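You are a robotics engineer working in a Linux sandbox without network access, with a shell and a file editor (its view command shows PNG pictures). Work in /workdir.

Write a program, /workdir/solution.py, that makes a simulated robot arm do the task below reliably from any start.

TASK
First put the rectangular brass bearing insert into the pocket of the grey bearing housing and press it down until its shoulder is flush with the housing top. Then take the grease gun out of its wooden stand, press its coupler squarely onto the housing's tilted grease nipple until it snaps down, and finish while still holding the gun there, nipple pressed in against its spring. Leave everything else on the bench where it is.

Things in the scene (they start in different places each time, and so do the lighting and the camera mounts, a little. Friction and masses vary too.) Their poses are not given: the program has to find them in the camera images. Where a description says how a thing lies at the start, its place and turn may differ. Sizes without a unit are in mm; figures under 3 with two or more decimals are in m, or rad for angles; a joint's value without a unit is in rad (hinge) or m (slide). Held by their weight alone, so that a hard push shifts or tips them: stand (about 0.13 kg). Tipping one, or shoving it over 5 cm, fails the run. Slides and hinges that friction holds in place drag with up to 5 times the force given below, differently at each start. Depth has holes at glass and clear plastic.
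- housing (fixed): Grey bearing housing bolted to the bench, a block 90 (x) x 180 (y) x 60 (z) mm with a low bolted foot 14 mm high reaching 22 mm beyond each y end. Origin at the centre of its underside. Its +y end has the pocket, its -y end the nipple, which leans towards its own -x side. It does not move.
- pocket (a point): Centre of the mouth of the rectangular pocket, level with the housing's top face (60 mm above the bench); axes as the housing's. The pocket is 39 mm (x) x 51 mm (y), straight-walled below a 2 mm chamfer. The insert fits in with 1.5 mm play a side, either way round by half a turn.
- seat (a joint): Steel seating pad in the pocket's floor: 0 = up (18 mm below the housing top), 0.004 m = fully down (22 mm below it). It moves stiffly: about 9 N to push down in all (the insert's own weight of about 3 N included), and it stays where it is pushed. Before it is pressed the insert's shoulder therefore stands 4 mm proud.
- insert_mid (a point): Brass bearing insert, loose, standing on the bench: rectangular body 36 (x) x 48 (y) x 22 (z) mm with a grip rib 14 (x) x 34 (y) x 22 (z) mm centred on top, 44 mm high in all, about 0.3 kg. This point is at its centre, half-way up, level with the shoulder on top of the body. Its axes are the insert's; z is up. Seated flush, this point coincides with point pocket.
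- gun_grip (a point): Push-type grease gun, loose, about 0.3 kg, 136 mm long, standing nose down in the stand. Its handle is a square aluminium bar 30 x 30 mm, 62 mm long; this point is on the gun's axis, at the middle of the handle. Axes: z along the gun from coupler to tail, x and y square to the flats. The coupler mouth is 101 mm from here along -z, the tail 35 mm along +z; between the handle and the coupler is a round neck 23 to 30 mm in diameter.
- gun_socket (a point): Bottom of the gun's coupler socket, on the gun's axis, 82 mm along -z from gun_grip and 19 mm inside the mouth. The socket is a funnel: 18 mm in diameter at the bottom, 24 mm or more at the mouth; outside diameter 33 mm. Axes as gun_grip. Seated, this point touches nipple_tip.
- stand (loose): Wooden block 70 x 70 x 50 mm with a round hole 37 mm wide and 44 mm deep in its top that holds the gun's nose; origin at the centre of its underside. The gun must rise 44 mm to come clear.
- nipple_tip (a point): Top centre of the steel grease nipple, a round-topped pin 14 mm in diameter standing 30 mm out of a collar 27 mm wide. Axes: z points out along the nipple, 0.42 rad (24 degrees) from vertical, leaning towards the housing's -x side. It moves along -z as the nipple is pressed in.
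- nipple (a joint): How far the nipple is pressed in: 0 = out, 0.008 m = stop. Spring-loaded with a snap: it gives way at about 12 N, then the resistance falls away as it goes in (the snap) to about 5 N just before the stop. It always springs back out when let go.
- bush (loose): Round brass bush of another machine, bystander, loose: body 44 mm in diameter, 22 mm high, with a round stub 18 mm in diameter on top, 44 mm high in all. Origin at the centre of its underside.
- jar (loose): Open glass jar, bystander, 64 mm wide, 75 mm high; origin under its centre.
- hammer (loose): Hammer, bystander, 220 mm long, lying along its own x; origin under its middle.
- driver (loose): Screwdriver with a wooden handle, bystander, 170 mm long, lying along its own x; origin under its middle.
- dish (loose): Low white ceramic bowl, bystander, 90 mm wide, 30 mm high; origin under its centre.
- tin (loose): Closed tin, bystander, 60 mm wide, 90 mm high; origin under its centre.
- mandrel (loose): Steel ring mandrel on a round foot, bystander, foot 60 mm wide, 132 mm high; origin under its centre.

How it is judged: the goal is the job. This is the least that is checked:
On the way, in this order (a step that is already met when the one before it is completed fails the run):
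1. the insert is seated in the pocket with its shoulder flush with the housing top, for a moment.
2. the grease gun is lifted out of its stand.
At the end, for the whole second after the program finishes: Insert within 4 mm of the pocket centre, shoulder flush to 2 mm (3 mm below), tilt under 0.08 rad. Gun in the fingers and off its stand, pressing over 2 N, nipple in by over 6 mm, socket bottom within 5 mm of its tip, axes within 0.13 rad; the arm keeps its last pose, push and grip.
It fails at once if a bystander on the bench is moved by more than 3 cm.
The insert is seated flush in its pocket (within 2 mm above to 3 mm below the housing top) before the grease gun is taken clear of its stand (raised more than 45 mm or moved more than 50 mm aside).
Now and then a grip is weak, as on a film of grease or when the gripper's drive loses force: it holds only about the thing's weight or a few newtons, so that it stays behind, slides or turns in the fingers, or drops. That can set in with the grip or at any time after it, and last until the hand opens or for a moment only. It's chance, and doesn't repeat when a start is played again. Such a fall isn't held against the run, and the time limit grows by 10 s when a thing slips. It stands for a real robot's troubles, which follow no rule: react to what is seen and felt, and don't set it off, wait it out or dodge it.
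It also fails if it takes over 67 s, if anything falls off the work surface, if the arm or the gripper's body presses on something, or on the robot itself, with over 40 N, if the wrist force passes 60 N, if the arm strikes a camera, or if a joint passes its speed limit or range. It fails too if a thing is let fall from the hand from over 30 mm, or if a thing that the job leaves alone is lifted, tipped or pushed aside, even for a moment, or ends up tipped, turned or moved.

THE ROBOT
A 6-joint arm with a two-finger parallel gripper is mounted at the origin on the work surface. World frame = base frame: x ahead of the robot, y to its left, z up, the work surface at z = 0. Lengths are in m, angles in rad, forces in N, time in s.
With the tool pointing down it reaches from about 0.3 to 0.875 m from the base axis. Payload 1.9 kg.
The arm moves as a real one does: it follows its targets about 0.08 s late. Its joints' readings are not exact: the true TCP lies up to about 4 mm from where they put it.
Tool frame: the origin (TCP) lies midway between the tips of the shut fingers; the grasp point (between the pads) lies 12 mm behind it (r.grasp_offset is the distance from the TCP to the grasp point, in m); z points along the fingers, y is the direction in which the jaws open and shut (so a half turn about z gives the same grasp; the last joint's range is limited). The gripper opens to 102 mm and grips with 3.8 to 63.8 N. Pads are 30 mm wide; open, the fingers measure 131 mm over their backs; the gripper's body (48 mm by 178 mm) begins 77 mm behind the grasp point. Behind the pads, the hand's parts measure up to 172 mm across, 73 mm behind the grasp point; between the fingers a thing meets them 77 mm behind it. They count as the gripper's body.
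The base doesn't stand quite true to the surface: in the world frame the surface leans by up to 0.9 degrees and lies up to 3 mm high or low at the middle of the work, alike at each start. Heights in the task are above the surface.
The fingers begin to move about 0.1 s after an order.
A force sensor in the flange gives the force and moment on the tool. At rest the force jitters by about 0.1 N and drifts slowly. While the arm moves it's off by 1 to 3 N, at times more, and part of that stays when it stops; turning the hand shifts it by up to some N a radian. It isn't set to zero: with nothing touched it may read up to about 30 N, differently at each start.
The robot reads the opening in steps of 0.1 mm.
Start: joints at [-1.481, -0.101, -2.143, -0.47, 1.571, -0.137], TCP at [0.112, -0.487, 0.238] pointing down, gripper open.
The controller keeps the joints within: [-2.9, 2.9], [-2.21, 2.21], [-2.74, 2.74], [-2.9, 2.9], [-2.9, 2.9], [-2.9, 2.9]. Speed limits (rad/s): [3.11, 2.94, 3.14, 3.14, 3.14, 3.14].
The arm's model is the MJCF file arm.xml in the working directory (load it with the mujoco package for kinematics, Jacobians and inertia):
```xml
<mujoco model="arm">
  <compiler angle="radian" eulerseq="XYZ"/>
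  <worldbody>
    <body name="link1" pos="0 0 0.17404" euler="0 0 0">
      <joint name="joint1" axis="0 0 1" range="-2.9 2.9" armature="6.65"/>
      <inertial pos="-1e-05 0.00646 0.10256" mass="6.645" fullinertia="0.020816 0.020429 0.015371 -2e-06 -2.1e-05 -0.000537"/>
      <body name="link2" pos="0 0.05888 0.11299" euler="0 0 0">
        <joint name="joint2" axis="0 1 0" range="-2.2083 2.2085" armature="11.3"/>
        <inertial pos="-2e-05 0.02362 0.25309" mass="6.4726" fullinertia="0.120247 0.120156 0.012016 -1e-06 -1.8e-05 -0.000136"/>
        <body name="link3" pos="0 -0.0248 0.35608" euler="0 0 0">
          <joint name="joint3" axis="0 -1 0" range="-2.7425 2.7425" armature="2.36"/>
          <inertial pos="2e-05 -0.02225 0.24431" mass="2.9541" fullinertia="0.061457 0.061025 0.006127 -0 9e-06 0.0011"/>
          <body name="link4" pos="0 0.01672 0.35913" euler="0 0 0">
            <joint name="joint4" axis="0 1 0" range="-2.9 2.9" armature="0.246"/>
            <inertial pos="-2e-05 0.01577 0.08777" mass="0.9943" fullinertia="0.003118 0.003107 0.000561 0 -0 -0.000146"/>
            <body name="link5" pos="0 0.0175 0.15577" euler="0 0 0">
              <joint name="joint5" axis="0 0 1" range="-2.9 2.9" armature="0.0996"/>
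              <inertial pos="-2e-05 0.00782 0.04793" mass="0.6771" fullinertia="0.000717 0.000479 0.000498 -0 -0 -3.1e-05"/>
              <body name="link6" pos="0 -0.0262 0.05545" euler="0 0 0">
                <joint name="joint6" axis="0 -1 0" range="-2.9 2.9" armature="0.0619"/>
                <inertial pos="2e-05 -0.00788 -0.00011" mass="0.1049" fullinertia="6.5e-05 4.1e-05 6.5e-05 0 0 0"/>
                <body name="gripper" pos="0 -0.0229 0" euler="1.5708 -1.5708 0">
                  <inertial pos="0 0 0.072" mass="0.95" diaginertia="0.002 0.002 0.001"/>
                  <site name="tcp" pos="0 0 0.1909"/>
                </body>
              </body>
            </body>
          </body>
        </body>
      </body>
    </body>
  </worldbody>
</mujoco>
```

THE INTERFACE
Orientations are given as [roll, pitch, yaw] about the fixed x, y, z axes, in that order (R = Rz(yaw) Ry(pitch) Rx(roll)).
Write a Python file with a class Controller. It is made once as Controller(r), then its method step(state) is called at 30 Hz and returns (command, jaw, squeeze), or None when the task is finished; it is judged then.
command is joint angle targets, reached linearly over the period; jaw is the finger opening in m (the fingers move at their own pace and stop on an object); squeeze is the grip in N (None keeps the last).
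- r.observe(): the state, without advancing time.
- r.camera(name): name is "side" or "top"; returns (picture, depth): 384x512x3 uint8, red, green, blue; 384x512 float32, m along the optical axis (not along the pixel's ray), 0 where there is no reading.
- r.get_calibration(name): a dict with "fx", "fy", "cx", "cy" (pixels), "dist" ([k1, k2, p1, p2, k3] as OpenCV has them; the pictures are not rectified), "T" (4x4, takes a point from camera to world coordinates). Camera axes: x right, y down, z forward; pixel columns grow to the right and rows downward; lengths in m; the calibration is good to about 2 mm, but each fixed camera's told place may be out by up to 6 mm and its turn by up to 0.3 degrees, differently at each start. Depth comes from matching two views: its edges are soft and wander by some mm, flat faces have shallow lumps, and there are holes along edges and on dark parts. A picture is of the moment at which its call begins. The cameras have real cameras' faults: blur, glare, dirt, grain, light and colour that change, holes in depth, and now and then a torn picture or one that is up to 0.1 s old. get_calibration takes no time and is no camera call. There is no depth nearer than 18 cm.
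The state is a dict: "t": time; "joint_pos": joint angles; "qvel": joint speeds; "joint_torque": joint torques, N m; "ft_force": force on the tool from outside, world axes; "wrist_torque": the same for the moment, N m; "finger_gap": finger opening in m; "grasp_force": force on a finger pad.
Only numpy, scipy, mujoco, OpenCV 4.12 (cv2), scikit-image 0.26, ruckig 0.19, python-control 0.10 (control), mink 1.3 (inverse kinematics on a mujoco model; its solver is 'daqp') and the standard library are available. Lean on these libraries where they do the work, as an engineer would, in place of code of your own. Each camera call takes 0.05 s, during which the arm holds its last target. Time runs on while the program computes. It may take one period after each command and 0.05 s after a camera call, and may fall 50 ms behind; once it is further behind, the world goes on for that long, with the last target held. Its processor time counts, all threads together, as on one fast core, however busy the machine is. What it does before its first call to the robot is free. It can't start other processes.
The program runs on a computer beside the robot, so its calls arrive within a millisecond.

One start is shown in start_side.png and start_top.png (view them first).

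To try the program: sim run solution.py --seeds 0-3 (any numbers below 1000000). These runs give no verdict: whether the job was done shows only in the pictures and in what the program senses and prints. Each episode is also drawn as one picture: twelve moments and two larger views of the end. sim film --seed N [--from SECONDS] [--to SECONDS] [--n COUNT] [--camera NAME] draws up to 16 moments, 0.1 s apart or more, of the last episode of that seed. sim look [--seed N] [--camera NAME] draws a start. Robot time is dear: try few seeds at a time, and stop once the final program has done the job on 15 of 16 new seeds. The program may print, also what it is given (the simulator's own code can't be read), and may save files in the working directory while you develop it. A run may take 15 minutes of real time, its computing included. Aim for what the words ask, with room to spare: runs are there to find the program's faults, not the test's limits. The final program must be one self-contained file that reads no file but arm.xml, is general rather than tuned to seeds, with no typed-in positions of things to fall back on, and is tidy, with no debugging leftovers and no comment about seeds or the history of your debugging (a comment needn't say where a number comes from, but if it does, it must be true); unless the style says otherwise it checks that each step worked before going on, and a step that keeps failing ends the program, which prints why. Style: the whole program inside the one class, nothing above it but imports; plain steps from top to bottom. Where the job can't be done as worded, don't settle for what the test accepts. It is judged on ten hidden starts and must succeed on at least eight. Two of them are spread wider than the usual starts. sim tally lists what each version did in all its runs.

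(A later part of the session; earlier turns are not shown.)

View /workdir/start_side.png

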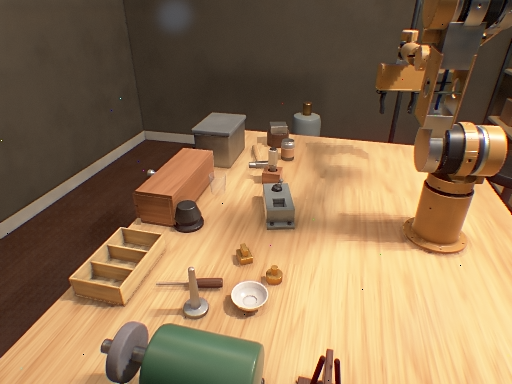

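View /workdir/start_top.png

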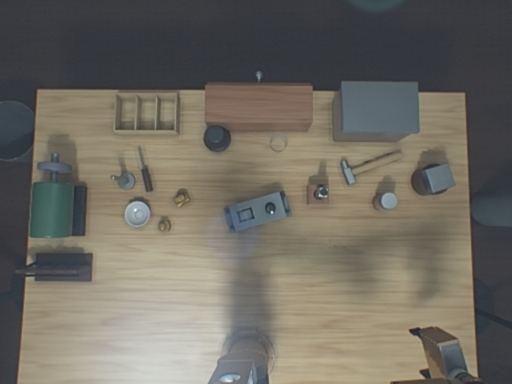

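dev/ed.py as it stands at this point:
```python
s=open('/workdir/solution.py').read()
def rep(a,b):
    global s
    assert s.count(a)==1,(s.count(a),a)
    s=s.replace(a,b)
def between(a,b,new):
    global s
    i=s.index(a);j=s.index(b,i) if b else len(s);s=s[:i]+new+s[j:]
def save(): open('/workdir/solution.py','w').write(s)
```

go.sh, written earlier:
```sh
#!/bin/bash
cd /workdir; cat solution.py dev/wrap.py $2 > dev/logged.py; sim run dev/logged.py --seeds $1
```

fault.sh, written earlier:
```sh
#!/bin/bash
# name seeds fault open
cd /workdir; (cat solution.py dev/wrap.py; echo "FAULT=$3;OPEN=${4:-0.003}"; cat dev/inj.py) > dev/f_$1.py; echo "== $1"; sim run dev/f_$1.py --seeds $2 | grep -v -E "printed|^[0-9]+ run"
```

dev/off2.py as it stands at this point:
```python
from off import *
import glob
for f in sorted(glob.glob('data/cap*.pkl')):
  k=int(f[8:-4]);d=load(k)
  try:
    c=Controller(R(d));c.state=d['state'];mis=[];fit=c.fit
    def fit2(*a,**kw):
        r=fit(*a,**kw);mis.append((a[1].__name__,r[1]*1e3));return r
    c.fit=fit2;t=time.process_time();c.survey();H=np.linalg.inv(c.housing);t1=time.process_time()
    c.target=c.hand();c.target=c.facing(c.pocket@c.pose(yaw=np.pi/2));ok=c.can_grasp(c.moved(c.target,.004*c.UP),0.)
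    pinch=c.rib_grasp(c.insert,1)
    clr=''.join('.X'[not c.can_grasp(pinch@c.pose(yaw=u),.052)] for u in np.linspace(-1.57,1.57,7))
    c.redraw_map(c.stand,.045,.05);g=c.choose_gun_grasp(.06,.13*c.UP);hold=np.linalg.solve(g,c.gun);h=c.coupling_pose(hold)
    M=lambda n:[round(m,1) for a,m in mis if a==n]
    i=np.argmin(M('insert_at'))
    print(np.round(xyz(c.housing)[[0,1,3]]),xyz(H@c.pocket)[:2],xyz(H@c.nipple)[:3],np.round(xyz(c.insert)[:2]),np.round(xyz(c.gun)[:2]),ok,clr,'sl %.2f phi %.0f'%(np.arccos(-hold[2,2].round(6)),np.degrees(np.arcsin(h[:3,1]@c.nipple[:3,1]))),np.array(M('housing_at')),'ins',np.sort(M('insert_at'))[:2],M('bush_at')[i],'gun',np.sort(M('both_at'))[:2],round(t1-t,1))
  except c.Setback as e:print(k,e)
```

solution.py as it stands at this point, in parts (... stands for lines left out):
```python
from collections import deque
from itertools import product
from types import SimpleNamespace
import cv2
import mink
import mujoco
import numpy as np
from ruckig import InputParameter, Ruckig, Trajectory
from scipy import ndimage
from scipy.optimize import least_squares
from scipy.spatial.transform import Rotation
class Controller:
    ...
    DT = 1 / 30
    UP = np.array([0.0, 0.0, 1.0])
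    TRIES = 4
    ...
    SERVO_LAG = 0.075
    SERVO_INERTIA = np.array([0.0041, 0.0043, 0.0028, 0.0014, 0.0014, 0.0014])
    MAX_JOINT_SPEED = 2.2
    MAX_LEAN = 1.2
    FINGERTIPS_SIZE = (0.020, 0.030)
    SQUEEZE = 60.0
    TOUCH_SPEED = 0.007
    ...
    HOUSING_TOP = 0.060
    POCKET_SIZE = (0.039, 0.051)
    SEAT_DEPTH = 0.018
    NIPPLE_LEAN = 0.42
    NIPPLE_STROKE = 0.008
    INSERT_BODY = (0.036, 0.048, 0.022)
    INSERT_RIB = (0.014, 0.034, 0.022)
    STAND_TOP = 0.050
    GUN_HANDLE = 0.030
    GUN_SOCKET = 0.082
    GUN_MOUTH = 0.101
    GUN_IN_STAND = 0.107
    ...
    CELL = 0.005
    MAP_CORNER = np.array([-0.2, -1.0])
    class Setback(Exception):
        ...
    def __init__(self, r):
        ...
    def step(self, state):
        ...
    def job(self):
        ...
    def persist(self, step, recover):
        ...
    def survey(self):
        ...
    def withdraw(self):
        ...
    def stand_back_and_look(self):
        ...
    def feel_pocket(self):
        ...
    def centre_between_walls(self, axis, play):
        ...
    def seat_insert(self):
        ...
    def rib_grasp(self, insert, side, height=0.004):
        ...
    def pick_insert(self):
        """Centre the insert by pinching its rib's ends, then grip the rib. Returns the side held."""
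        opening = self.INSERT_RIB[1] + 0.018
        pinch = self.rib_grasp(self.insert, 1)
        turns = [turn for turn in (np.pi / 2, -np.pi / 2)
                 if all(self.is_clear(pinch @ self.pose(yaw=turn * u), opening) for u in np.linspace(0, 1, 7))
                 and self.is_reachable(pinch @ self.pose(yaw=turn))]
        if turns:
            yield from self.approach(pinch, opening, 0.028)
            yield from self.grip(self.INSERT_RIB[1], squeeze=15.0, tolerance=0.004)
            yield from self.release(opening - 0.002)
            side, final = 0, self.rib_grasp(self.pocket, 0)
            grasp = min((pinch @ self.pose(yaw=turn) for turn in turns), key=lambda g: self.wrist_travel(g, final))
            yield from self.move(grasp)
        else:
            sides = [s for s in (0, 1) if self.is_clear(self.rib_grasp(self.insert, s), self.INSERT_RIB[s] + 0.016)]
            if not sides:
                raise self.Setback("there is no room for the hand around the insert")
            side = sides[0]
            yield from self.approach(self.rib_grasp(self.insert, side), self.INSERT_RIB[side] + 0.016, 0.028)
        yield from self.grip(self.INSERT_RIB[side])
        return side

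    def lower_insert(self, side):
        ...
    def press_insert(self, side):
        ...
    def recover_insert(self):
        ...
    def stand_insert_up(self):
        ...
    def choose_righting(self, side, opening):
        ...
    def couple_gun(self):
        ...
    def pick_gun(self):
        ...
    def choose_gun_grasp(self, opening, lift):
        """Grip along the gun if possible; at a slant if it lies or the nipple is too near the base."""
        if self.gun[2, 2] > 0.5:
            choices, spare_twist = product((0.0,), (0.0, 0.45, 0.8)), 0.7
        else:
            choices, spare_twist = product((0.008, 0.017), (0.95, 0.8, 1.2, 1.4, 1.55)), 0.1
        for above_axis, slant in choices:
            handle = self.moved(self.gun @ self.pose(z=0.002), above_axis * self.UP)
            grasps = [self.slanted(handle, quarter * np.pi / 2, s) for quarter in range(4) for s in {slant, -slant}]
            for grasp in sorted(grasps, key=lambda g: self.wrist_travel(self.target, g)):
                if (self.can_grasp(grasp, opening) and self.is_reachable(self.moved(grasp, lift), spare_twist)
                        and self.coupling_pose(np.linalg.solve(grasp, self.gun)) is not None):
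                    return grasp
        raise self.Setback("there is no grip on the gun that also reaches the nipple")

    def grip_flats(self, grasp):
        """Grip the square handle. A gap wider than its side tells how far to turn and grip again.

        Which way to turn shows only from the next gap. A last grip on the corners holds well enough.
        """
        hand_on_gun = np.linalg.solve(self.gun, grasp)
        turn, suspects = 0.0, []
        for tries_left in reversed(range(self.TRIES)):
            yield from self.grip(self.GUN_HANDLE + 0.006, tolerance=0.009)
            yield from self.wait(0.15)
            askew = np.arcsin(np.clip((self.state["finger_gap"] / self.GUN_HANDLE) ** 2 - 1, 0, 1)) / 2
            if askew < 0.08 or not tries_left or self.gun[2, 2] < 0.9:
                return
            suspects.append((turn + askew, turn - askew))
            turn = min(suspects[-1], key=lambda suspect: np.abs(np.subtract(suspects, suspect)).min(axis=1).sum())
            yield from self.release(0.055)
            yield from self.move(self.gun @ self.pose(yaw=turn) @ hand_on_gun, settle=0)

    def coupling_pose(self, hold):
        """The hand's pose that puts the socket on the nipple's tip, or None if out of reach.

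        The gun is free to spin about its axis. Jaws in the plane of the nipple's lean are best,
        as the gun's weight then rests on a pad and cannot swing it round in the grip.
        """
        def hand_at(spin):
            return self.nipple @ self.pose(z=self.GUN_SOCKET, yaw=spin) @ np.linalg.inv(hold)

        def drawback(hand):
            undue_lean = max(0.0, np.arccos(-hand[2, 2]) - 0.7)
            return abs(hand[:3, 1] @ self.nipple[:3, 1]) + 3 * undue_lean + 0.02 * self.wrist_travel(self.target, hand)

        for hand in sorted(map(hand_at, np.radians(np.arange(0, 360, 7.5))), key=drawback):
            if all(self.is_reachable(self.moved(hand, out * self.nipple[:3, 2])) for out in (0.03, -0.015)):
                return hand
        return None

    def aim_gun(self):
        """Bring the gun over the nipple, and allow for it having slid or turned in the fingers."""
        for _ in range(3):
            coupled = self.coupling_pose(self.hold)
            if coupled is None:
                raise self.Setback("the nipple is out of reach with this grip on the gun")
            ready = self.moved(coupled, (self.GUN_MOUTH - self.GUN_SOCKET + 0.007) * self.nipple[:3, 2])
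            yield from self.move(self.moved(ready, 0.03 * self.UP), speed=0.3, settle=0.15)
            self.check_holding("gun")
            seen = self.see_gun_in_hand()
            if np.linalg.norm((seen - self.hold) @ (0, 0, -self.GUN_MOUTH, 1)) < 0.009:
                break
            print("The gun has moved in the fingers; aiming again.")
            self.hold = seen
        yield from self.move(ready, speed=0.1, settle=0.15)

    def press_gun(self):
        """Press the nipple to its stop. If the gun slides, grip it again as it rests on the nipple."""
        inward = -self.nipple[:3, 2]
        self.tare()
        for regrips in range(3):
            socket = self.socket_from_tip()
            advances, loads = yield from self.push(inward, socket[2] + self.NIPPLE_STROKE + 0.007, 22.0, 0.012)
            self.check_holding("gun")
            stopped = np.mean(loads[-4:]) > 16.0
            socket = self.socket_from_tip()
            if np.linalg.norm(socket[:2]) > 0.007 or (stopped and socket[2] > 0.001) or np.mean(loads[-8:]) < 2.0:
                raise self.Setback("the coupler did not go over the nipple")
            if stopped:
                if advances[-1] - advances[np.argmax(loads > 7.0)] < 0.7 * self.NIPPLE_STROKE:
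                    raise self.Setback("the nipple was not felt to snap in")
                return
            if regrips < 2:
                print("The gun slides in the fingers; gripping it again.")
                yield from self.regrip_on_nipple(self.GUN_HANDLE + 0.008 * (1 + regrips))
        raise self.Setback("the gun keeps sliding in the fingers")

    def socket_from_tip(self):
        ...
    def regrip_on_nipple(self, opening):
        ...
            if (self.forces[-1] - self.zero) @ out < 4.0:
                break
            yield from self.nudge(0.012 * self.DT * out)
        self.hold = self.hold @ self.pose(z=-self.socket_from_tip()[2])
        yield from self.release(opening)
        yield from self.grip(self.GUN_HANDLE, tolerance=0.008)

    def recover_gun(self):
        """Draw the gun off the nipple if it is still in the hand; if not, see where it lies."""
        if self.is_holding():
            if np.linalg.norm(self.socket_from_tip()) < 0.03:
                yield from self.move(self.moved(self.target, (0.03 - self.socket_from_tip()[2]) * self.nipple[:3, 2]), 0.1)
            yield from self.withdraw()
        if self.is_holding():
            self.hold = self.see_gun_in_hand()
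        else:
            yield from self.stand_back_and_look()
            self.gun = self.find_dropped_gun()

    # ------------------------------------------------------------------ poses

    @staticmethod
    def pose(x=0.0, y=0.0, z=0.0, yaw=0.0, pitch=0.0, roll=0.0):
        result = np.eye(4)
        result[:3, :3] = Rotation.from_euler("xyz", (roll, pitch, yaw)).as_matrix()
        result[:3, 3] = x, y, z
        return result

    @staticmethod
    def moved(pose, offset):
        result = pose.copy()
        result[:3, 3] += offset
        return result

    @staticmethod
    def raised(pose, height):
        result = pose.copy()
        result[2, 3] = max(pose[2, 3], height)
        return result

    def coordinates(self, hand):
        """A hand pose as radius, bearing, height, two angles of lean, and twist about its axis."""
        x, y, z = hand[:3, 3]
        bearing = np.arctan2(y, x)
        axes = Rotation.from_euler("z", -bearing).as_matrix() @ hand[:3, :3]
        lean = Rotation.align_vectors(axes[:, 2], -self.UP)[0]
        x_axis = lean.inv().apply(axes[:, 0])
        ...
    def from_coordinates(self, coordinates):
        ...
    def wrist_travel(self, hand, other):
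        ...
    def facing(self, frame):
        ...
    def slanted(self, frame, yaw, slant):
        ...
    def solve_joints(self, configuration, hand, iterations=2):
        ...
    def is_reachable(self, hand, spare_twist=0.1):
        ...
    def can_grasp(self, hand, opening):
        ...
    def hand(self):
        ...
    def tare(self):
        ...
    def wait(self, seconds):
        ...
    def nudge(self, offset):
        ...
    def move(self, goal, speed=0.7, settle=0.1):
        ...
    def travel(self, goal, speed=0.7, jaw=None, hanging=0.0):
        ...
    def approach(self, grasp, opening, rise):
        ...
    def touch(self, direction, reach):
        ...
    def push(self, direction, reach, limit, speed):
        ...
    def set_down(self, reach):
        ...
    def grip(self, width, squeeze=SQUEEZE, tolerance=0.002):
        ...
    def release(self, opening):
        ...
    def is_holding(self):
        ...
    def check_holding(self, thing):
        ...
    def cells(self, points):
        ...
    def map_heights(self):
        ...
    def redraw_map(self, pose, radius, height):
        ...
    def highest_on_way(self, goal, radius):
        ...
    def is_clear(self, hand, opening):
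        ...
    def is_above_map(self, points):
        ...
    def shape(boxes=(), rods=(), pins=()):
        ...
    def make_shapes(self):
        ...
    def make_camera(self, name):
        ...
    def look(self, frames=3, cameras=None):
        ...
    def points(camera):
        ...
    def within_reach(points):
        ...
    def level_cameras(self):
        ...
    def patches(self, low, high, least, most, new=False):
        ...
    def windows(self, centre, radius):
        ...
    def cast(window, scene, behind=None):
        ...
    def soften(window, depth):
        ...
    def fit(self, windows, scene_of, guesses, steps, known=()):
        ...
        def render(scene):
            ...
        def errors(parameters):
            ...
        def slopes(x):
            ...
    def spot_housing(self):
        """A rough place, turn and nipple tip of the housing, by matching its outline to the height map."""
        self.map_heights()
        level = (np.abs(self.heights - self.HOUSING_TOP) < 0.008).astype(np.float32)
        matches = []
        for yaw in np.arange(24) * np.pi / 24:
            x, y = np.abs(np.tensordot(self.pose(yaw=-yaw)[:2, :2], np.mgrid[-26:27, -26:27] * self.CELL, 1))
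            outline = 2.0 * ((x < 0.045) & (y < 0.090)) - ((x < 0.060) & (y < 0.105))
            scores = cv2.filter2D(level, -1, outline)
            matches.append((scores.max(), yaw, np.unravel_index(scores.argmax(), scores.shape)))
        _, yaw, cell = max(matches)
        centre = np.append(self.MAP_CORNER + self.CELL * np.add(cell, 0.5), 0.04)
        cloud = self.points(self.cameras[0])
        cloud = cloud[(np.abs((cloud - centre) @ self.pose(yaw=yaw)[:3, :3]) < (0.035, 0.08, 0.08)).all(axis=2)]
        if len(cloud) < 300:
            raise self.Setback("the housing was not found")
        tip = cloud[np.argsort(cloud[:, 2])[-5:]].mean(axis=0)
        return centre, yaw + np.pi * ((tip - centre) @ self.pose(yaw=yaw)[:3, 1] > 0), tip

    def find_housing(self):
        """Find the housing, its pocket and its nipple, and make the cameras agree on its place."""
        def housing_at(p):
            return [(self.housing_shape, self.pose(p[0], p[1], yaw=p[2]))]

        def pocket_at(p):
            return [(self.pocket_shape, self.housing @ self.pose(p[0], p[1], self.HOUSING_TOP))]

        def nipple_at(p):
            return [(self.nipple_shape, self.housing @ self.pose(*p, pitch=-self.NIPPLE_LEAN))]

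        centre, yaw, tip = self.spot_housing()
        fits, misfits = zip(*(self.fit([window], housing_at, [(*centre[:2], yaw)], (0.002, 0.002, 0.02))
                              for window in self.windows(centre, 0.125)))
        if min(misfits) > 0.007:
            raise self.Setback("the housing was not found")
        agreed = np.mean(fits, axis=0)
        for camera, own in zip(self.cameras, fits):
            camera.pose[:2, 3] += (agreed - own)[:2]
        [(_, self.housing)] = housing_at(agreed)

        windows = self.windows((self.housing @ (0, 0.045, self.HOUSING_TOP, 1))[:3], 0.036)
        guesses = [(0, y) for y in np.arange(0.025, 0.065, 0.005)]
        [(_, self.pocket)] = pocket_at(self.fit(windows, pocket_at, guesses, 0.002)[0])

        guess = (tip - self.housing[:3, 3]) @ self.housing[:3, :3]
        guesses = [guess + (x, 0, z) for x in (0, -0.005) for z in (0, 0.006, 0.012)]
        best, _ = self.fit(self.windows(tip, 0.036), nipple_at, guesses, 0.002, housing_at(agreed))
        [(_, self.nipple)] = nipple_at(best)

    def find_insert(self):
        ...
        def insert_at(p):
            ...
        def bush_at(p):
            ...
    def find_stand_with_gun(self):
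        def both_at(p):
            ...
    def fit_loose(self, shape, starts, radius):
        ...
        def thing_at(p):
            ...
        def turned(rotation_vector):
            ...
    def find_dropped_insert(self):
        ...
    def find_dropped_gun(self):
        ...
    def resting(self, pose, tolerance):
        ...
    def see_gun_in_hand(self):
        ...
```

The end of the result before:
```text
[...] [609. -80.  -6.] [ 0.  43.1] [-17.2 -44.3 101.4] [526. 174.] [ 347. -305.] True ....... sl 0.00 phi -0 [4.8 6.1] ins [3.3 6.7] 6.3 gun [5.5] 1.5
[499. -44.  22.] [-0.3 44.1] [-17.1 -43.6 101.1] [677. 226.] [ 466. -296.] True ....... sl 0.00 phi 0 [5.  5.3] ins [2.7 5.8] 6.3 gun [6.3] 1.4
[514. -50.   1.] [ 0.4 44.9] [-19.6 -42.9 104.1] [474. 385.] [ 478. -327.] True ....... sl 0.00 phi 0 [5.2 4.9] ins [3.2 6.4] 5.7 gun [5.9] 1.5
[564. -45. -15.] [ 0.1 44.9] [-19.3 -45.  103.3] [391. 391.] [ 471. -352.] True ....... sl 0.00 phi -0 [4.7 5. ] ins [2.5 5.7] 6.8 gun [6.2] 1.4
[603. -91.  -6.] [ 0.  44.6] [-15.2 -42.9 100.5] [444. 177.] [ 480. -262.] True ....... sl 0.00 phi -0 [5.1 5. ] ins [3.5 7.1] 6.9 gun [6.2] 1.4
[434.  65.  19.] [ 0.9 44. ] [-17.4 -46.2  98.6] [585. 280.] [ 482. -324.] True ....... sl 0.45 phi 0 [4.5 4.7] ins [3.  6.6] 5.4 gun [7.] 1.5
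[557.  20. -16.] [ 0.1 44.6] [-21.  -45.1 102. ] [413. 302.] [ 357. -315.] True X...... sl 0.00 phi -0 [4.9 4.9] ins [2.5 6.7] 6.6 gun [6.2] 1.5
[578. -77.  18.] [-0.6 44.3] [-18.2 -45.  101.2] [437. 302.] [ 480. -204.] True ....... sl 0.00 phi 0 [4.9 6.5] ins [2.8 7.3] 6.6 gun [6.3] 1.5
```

```bash
cd /workdir; python - <<'E'
import sys;sys.path.insert(0,'dev')
from ed import *
rep("if min(misfits) > 0.007:","if min(misfits) > 0.010:")
rep('''                 if all(self.is_clear(pinch @ self.pose(yaw=turn * u), opening) for u in np.linspace(0, 1, 7))
                 and self.is_reachable(pinch @ self.pose(yaw=turn))]
''','''                 if self.wrist_travel(pinch, pinch @ self.pose(yaw=turn)) < np.pi
                 and all(self.can_grasp(pinch @ self.pose(yaw=part), opening) for part in np.linspace(0, turn, 7))]
''')
rep("all(self.is_reachable(self.moved(hand, out * self.nipple[:3, 2])) for out in (0.03, -0.015))","all(self.can_grasp(self.moved(hand, out * self.nipple[:3, 2]), self.GUN_HANDLE) for out in (0.03, -0.015))")
rep("socket[2] + self.NIPPLE_STROKE + 0.007","socket[2] + 2 * self.NIPPLE_STROKE")
rep("cv2.filter2D(level, -1, outline)","cv2.filter2D(level, -1, outline.astype(np.float32))")
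save()
E
cat > dev/topple.py <<'E'

_B4=Controller
class Controller(_B4):
    _did=False
    def lower_insert(s,side):
        if s._did: return (yield from super().lower_insert(side))
        s._did=True
        yield from s.move(s.moved(s.target,.03*s.UP))
        for sg in(1,-1):
            g=s.target@s.pose(pitch=sg*1.0)
            if s.is_reachable(g):break
        yield from s.move(s.moved(g,-.015*s.UP));s.jaw=.03;yield from s.wait(.4);s.jaw=0.;yield from s.move(s.moved(s.target,.05*s.UP));s.check_holding('insert')
E
dev/go.sh 30-30 dev/topple.py
dev/fault.sh insstay 31-31 "('lower_insert',0.0,'open',0.5)" 0.002
dev/fault.sh gunstay 32-32 "('pick_gun',0.0,'open',0.0)" 0.002 >/dev/null 2>&1 & wait
dev/fault.sh gunweak 6-6 "('aim_gun',1.0,'weak',0)"
dev/fault.sh gunslide 33-33 "('aim_gun',0.5,'open',0.05)" 0.001
```

```text
seed 30: ran (54.85 s, 1.37 s of it while the program computed)
  peaks (forces smoothed over 0.04 s; joint_speed as a share of its limit): {'wrist_N': 22.73, 'joint_speed': 0.65}
  printed:
     grip 34.0 grip 13.7Trying again: the insert slipped out of the fingers.
     insert at [547. 306.  22.] [-0. -0.  1.]
     grip 33.9 grip 13.7 grip 30.8 nose seen-held [-0.7  0.  -0.4]
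     t 53.5 socket [ 0.5  0.  -8.9] axis 0.001 slant 0.45 gap 30.8 F 20.3
    Done: the insert is flush and the gun is holding the nipple in.
    log 27
seed 30 drawn, picture: /workdir/pics/film_81_30.png
1 run
== insstay
seed 31: ran (51.48 s, 1.2 s of it while the program computed)
  peaks (forces smoothed over 0.04 s; joint_speed as a share of its limit): {'wrist_N': 22.41, 'joint_speed': 0.64}
     grip 34.3 grip 13.8 [fault at 19.9, hand [458. 142.  26.] ]
    Trying again: the load slipped out of the fingers.
     insert at [458. 141.  22.] [0. 0. 1.]
     grip 33.9 grip 13.8 grip 37.7 grip 31.6 nose seen-held [-3.5  0.  -2.4]
     t 50.1 socket [ 0.3  0.2 -8.7] axis 0.003 slant 0.00 gap 31.6 F 18.1
    Done: the insert is flush and the gun is holding the nipple in.
    log 28
seed 31 drawn, picture: /workdir/pics/film_82_31.png
== gunweak
seed 6: ran (41.33 s, 1.16 s of it while the program computed)
  peaks (forces smoothed over 0.04 s; joint_speed as a share of its limit): {'wrist_N': 27.36, 'joint_speed': 0.65}
     grip 33.9 grip 13.7 grip 36.0 grip 30.9 [fault at 36.0, hand [ 484. -257.  225.] ]
     nose seen-held [-27.   0.   8.]
    The gun has moved in the fingers; aiming again.
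    Trying again: the nipple is out of reach with this grip on the gun.
     nose seen-held [-2.8 -0.  -0.1]
    Trying again: the nipple is out of reach with this grip on the gun.
     nose seen-held [0.9 0.  1. ]
    Trying again: the nipple is out of reach with this grip on the gun.
     nose seen-held [ 3.6 -0.  -1.7]
    Stopped: the nipple is out of reach with this grip on the gun.
    log 30
seed 6 drawn, picture: /workdir/pics/film_84_6.png
== gunslide
seed 33: ran (45.49 s, 1.07 s of it while the program computed)
  peaks (forces smoothed over 0.04 s; joint_speed as a share of its limit): {'wrist_N': 26.32, 'joint_speed': 0.64}
     grip 33.9 grip 13.7 grip 37.5 grip 40.1 grip 34.4 grip 30.6 [fault at 37.7, hand [ 497. -157.  227.] ]
     nose seen-held [2.6 0.  0. ]
     t 44.2 socket [ 0.  -0.3 -9.5] axis 0.002 slant 0.45 gap 30.6 F 18.3
    Done: the insert is flush and the gun is holding the nipple in.
    log 31
seed 33 drawn, picture: /workdir/pics/film_85_33.png
```

```bash
cd /workdir; python - <<'E'
import pickle,numpy as np
np.set_printoptions(precision=2,suppress=True)
D=pickle.load(open('data/run030.pkl','rb'));L=[l for l in D['log'] if 'aim_gun' in l['where']]
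for l in L[:70:4]:
    H=l['hand'];g=-H[2,:3];print(round(l['t'],2),H[:3,3],'gravity slant in pad plane %.2f'%np.arctan2(g[0],g[2]),'out of plane %.2f'%g[1],'phi %.2f'%(H[:3,1]@D['nipple'][:3,1]),round(l['grasp_force'],1),round(l['finger_gap']*1e3,1))
E
sim film --seed 6 --from 35.5 --to 38 --n 6 --camera side
```

```text
34.98 [ 0.52 -0.39  0.23] gravity slant in pad plane 0.45 out of plane 0.00 phi 0.14 59.9 30.9
35.12 [ 0.52 -0.39  0.23] gravity slant in pad plane 0.45 out of plane -0.00 phi 0.14 59.9 30.9
35.25 [ 0.52 -0.38  0.23] gravity slant in pad plane 0.42 out of plane -0.05 phi 0.06 59.8 30.9
35.38 [ 0.52 -0.36  0.23] gravity slant in pad plane 0.36 out of plane -0.16 phi -0.11 59.8 30.9
35.52 [ 0.51 -0.33  0.23] gravity slant in pad plane 0.25 out of plane -0.24 phi -0.30 59.8 30.9
35.65 [ 0.5  -0.31  0.23] gravity slant in pad plane 0.12 out of plane -0.28 phi -0.50 59.7 30.9
35.78 [ 0.5  -0.29  0.23] gravity slant in pad plane -0.01 out of plane -0.28 phi -0.67 59.7 30.9
35.92 [ 0.49 -0.27  0.23] gravity slant in pad plane -0.12 out of plane -0.24 phi -0.82 59.7 30.9
36.05 [ 0.48 -0.25  0.22] gravity slant in pad plane -0.22 out of plane -0.16 phi -0.93 3.9 30.0
36.18 [ 0.47 -0.23  0.22] gravity slant in pad plane -0.27 out of plane -0.05 phi -0.99 3.8 30.0
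36.32 [ 0.46 -0.21  0.22] gravity slant in pad plane -0.29 out of plane 0.07 phi -1.00 3.8 30.0
36.45 [ 0.45 -0.19  0.22] gravity slant in pad plane -0.27 out of plane 0.19 phi -0.95 3.8 30.0
36.58 [ 0.44 -0.17  0.22] gravity slant in pad plane -0.20 out of plane 0.30 phi -0.86 3.8 30.0
36.72 [ 0.42 -0.15  0.22] gravity slant in pad plane -0.09 out of plane 0.39 phi -0.72 3.8 30.0
36.85 [ 0.41 -0.14  0.22] gravity slant in pad plane 0.05 out of plane 0.44 phi -0.54 3.8 30.0
36.98 [ 0.4  -0.12  0.22] gravity slant in pad plane 0.22 out of plane 0.45 phi -0.35 3.8 30.0
37.12 [ 0.39 -0.11  0.22] gravity slant in pad plane 0.35 out of plane 0.42 phi -0.19 3.8 30.0
37.25 [ 0.38 -0.11  0.22] gravity slant in pad plane 0.39 out of plane 0.40 phi -0.13 3.8 30.0
picture: /workdir/pics/part_0_6.png
```

```bash
cd /workdir; python - <<'E'
import sys;sys.path.insert(0,'dev')
from ed import *
between("        for above_axis, slant in choices:","    def grip_flats",'''        for above_axis, slant in choices:
            handle = self.moved(self.gun @ self.pose(z=0.002), above_axis * self.UP)
            usable = []
            for quarter, signed_slant in product(range(4), {slant, -slant}):
                grasp = self.slanted(handle, quarter * np.pi / 2, signed_slant)
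                if self.can_grasp(grasp, opening) and self.is_reachable(self.moved(grasp, lift), spare_twist):
                    coupled = self.coupling_pose(np.linalg.solve(grasp, self.gun), grasp)
                    if coupled is not None:
                        effort = self.awkwardness(coupled, grasp) + 0.05 * self.wrist_travel(self.target, grasp)
                        usable.append((effort, grasp))
            if usable:
                return min(usable, key=lambda u: u[0])[1]
        raise self.Setback("there is no grip on the gun that also reaches the nipple")

''')
between("    def coupling_pose","    def aim_gun",'''    def coupling_pose(self, hold, start):
        """The hand's pose that puts the socket on the nipple's tip, or None if it is out of reach."""
        out = self.nipple[:3, 2]
        hands = [self.nipple @ self.pose(z=self.GUN_SOCKET, yaw=spin) @ np.linalg.inv(hold)
                 for spin in np.radians(np.arange(0, 360, 7.5))]
        for hand in sorted(hands, key=lambda h: self.awkwardness(h, start)):
            if all(self.can_grasp(self.moved(hand, way * out), self.GUN_HANDLE) for way in (0.03, -0.015)):
                return hand
        return None

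    def awkwardness(self, coupled, start):
        """Least with the jaws in the plane of the nipple's lean, where the gun's weight rests on a pad."""
        undue_lean = max(0.0, np.arccos(-coupled[2, 2]) - 0.7)
        return abs(coupled[:3, 1] @ self.nipple[:3, 1]) + 3 * undue_lean + 0.15 * self.wrist_travel(start, coupled)

''')
rep("coupled = self.coupling_pose(self.hold)","coupled = self.coupling_pose(self.hold, self.target)")
between("    def recover_gun","    # ------------------------------------------------------------------ poses",'''    def recover_gun(self):
        """Draw the gun off the nipple and see how it is held; if it is lost or set down, see where."""
        if self.is_holding():
            socket = self.socket_from_tip()
            if np.linalg.norm(socket) < 0.03:
                yield from self.move(self.moved(self.target, (0.03 - socket[2]) * self.nipple[:3, 2]), speed=0.1)
                yield from self.withdraw()
        if self.is_holding():
            self.hold = self.see_gun_in_hand()
            off_middle = np.linalg.norm(self.hold[:3, 3] + (0, 0, self.r.grasp_offset))
            if off_middle < 0.03 and self.coupling_pose(self.hold, self.target) is not None:
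                return
            yield from self.stand_gun_on_bench()
        yield from self.stand_back_and_look()
        self.gun = self.find_dropped_gun()

    def stand_gun_on_bench(self):
        """Stand a badly held gun on its nose on a free spot near the stand, to grip it afresh."""
        around = np.arange(12) * np.pi / 6
        spots = [self.stand @ self.pose(yaw=a) @ self.pose(x=far) for far, a in product((0.12, 0.17), around)]
        footprint = list(product(np.linspace(-0.05, 0.05, 9), np.linspace(-0.05, 0.05, 9), (0.005,)))
        spots = [s for s in spots if self.is_above_map(s[:3, 3] + footprint) and 0.45 < np.hypot(*s[:2, 3]) < 0.7]
        noses = [s @ self.pose(z=self.GUN_MOUTH, yaw=a) for s, a in product(spots, around)]
        for gun in sorted(noses, key=lambda g: self.wrist_travel(self.target, g @ np.linalg.inv(self.hold))):
            if self.can_grasp(gun @ np.linalg.inv(self.hold), 0.06):
                break
        else:
            raise self.Setback("there is no free spot to set the gun down")
        yield from self.move(self.moved(gun @ np.linalg.inv(self.hold), 0.14 * self.UP), speed=0.3)
        if self.is_holding():
            self.hold = self.see_gun_in_hand()
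            yield from self.move(self.moved(gun @ np.linalg.inv(self.hold), 0.010 * self.UP), speed=0.15)
            yield from self.set_down(0.020)

''')
save()
E
sed -i 's/c.coupling_pose(hold)/c.coupling_pose(hold,g)/; s/,round(t1-t,1))/,round(t1-t,1),round(time.process_time()-t1,2),"turn %.1f %.1f"%(c.wrist_travel(c.target,g),c.wrist_travel(g,h)))/' dev/off2.py; OMP_NUM_THREADS=1 python dev/off2.py | sed 's/.*True//; s/\[.*\]//' | grep -v "sl 0.00"
sed -i 's/sg\*1.0/sg*1.15/; s/-.015\*s.UP/-.026*s.UP/' dev/topple.py
cat > dev/park.py <<'E'

_B4=Controller
class Controller(_B4):
    _did=0
    def coupling_pose(s,hold,start):
        if hasattr(s,'hold') and s._did<2: s._did+=1;return None
        return super().coupling_pose(hold,start)
E
dev/fault.sh gunweak 6-6 "('aim_gun',0.3,'weak',0)"; dev/go.sh 30-30 dev/topple.py; dev/go.sh 33-33 dev/park.py
```

```text
 ....... sl 0.45 phi -0  1.5 0.44 turn 0.4 0.4
 .X..... sl 0.45 phi -0  1.6 0.63 turn 0.4 0.1
 ....... sl 0.45 phi -7  1.5 0.68 turn 2.7 0.0
 ....... sl 0.45 phi 0  1.7 0.63 turn 0.3 0.0
 XX..... sl 0.45 phi -0  1.4 0.48 turn 0.6 0.8
 ....... sl 0.45 phi -15  1.4 0.55 turn 0.3 0.1
 X...... sl 0.45 phi -0  1.4 0.52 turn 0.6 0.6
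 ....... sl 0.45 phi -22  1.4 0.6 turn 2.5 0.1
 ....... sl 0.45 phi 7  1.9 0.57 turn 0.2 0.2
 X...... sl 0.45 phi -7  1.4 0.52 turn 0.8 0.8
 XX..... sl 0.45 phi -0  1.4 0.52 turn 0.2 0.1
 X...... sl 0.45 phi -0  1.8 0.56 turn 0.8 0.7
 ....... sl 0.45 phi 0  2.0 0.49 turn 2.5 0.3
 X...... sl 0.45 phi -23  1.5 0.62 turn 0.9 0.6
 X...... sl 0.45 phi -7  1.4 0.54 turn 0.4 0.4
 ....... sl 0.45 phi 0  1.5 0.37 turn 0.8 0.5
== gunweak
seed 6: ran (50.49 s, 1.24 s of it while the program computed)
  peaks (forces smoothed over 0.04 s; joint_speed as a share of its limit): {'wrist_N': 27.21, 'joint_speed': 0.65}
     grip 34.0 grip 13.7 grip 36.3 grip 31.1 [fault at 36.1, hand [ 514. -345.  226.] ]
     nose seen-held [-3.2  0.   1.1]
    The gun slides in the fingers; gripping it again.
     grip 29.9 t 49.2 socket [ 0.2  0.1 -7.2] axis 0.002 slant 0.45 gap 30.0 F 20.1
    Done: the insert is flush and the gun is holding the nipple in.
    log 32
seed 6 drawn, picture: /workdir/pics/film_86_6.png
seed 30: stopped at 22.50 s: the arm or the gripper's body pressed on something with over 40 N (arm wrist1 on housing_c1) (22.5 s, 0.94 s of it while the program computed)
  peaks (forces smoothed over 0.04 s; joint_speed as a share of its limit): {'wrist_N': 21.16, 'joint_speed': 0.65}
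  printed:
     grip 34.0 grip 13.7
seed 30 drawn, picture: /workdir/pics/film_87_30.png
1 run
seed 33: ran (57.93 s, 1.88 s of it while the program computed)
  peaks (forces smoothed over 0.04 s; joint_speed as a share of its limit): {'wrist_N': 25.12, 'joint_speed': 0.64}
  printed:
     grip 33.9 grip 13.7 grip 37.0 grip 39.9 grip 33.5 grip 30.4Trying again: the nipple is out of reach with this grip on the gun.
     nose seen-held [-0.2  0.  -4.7]
     nose seen-held [3.8 0.  2. ]
     gun at [603. -98.  98.] [ 0. -0.  1.] [-0.  0.]
     grip 29.8 nose seen-held [-2.   0.  -3.2]
     t 56.6 socket [  0.8   0.  -11.1] axis 0.003 slant 0.45 gap 29.8 F 21.8
    Done: the insert is flush and the gun is holding the nipple in.
    log 33
seed 33 drawn, picture: /workdir/pics/film_88_33.png
1 run
```

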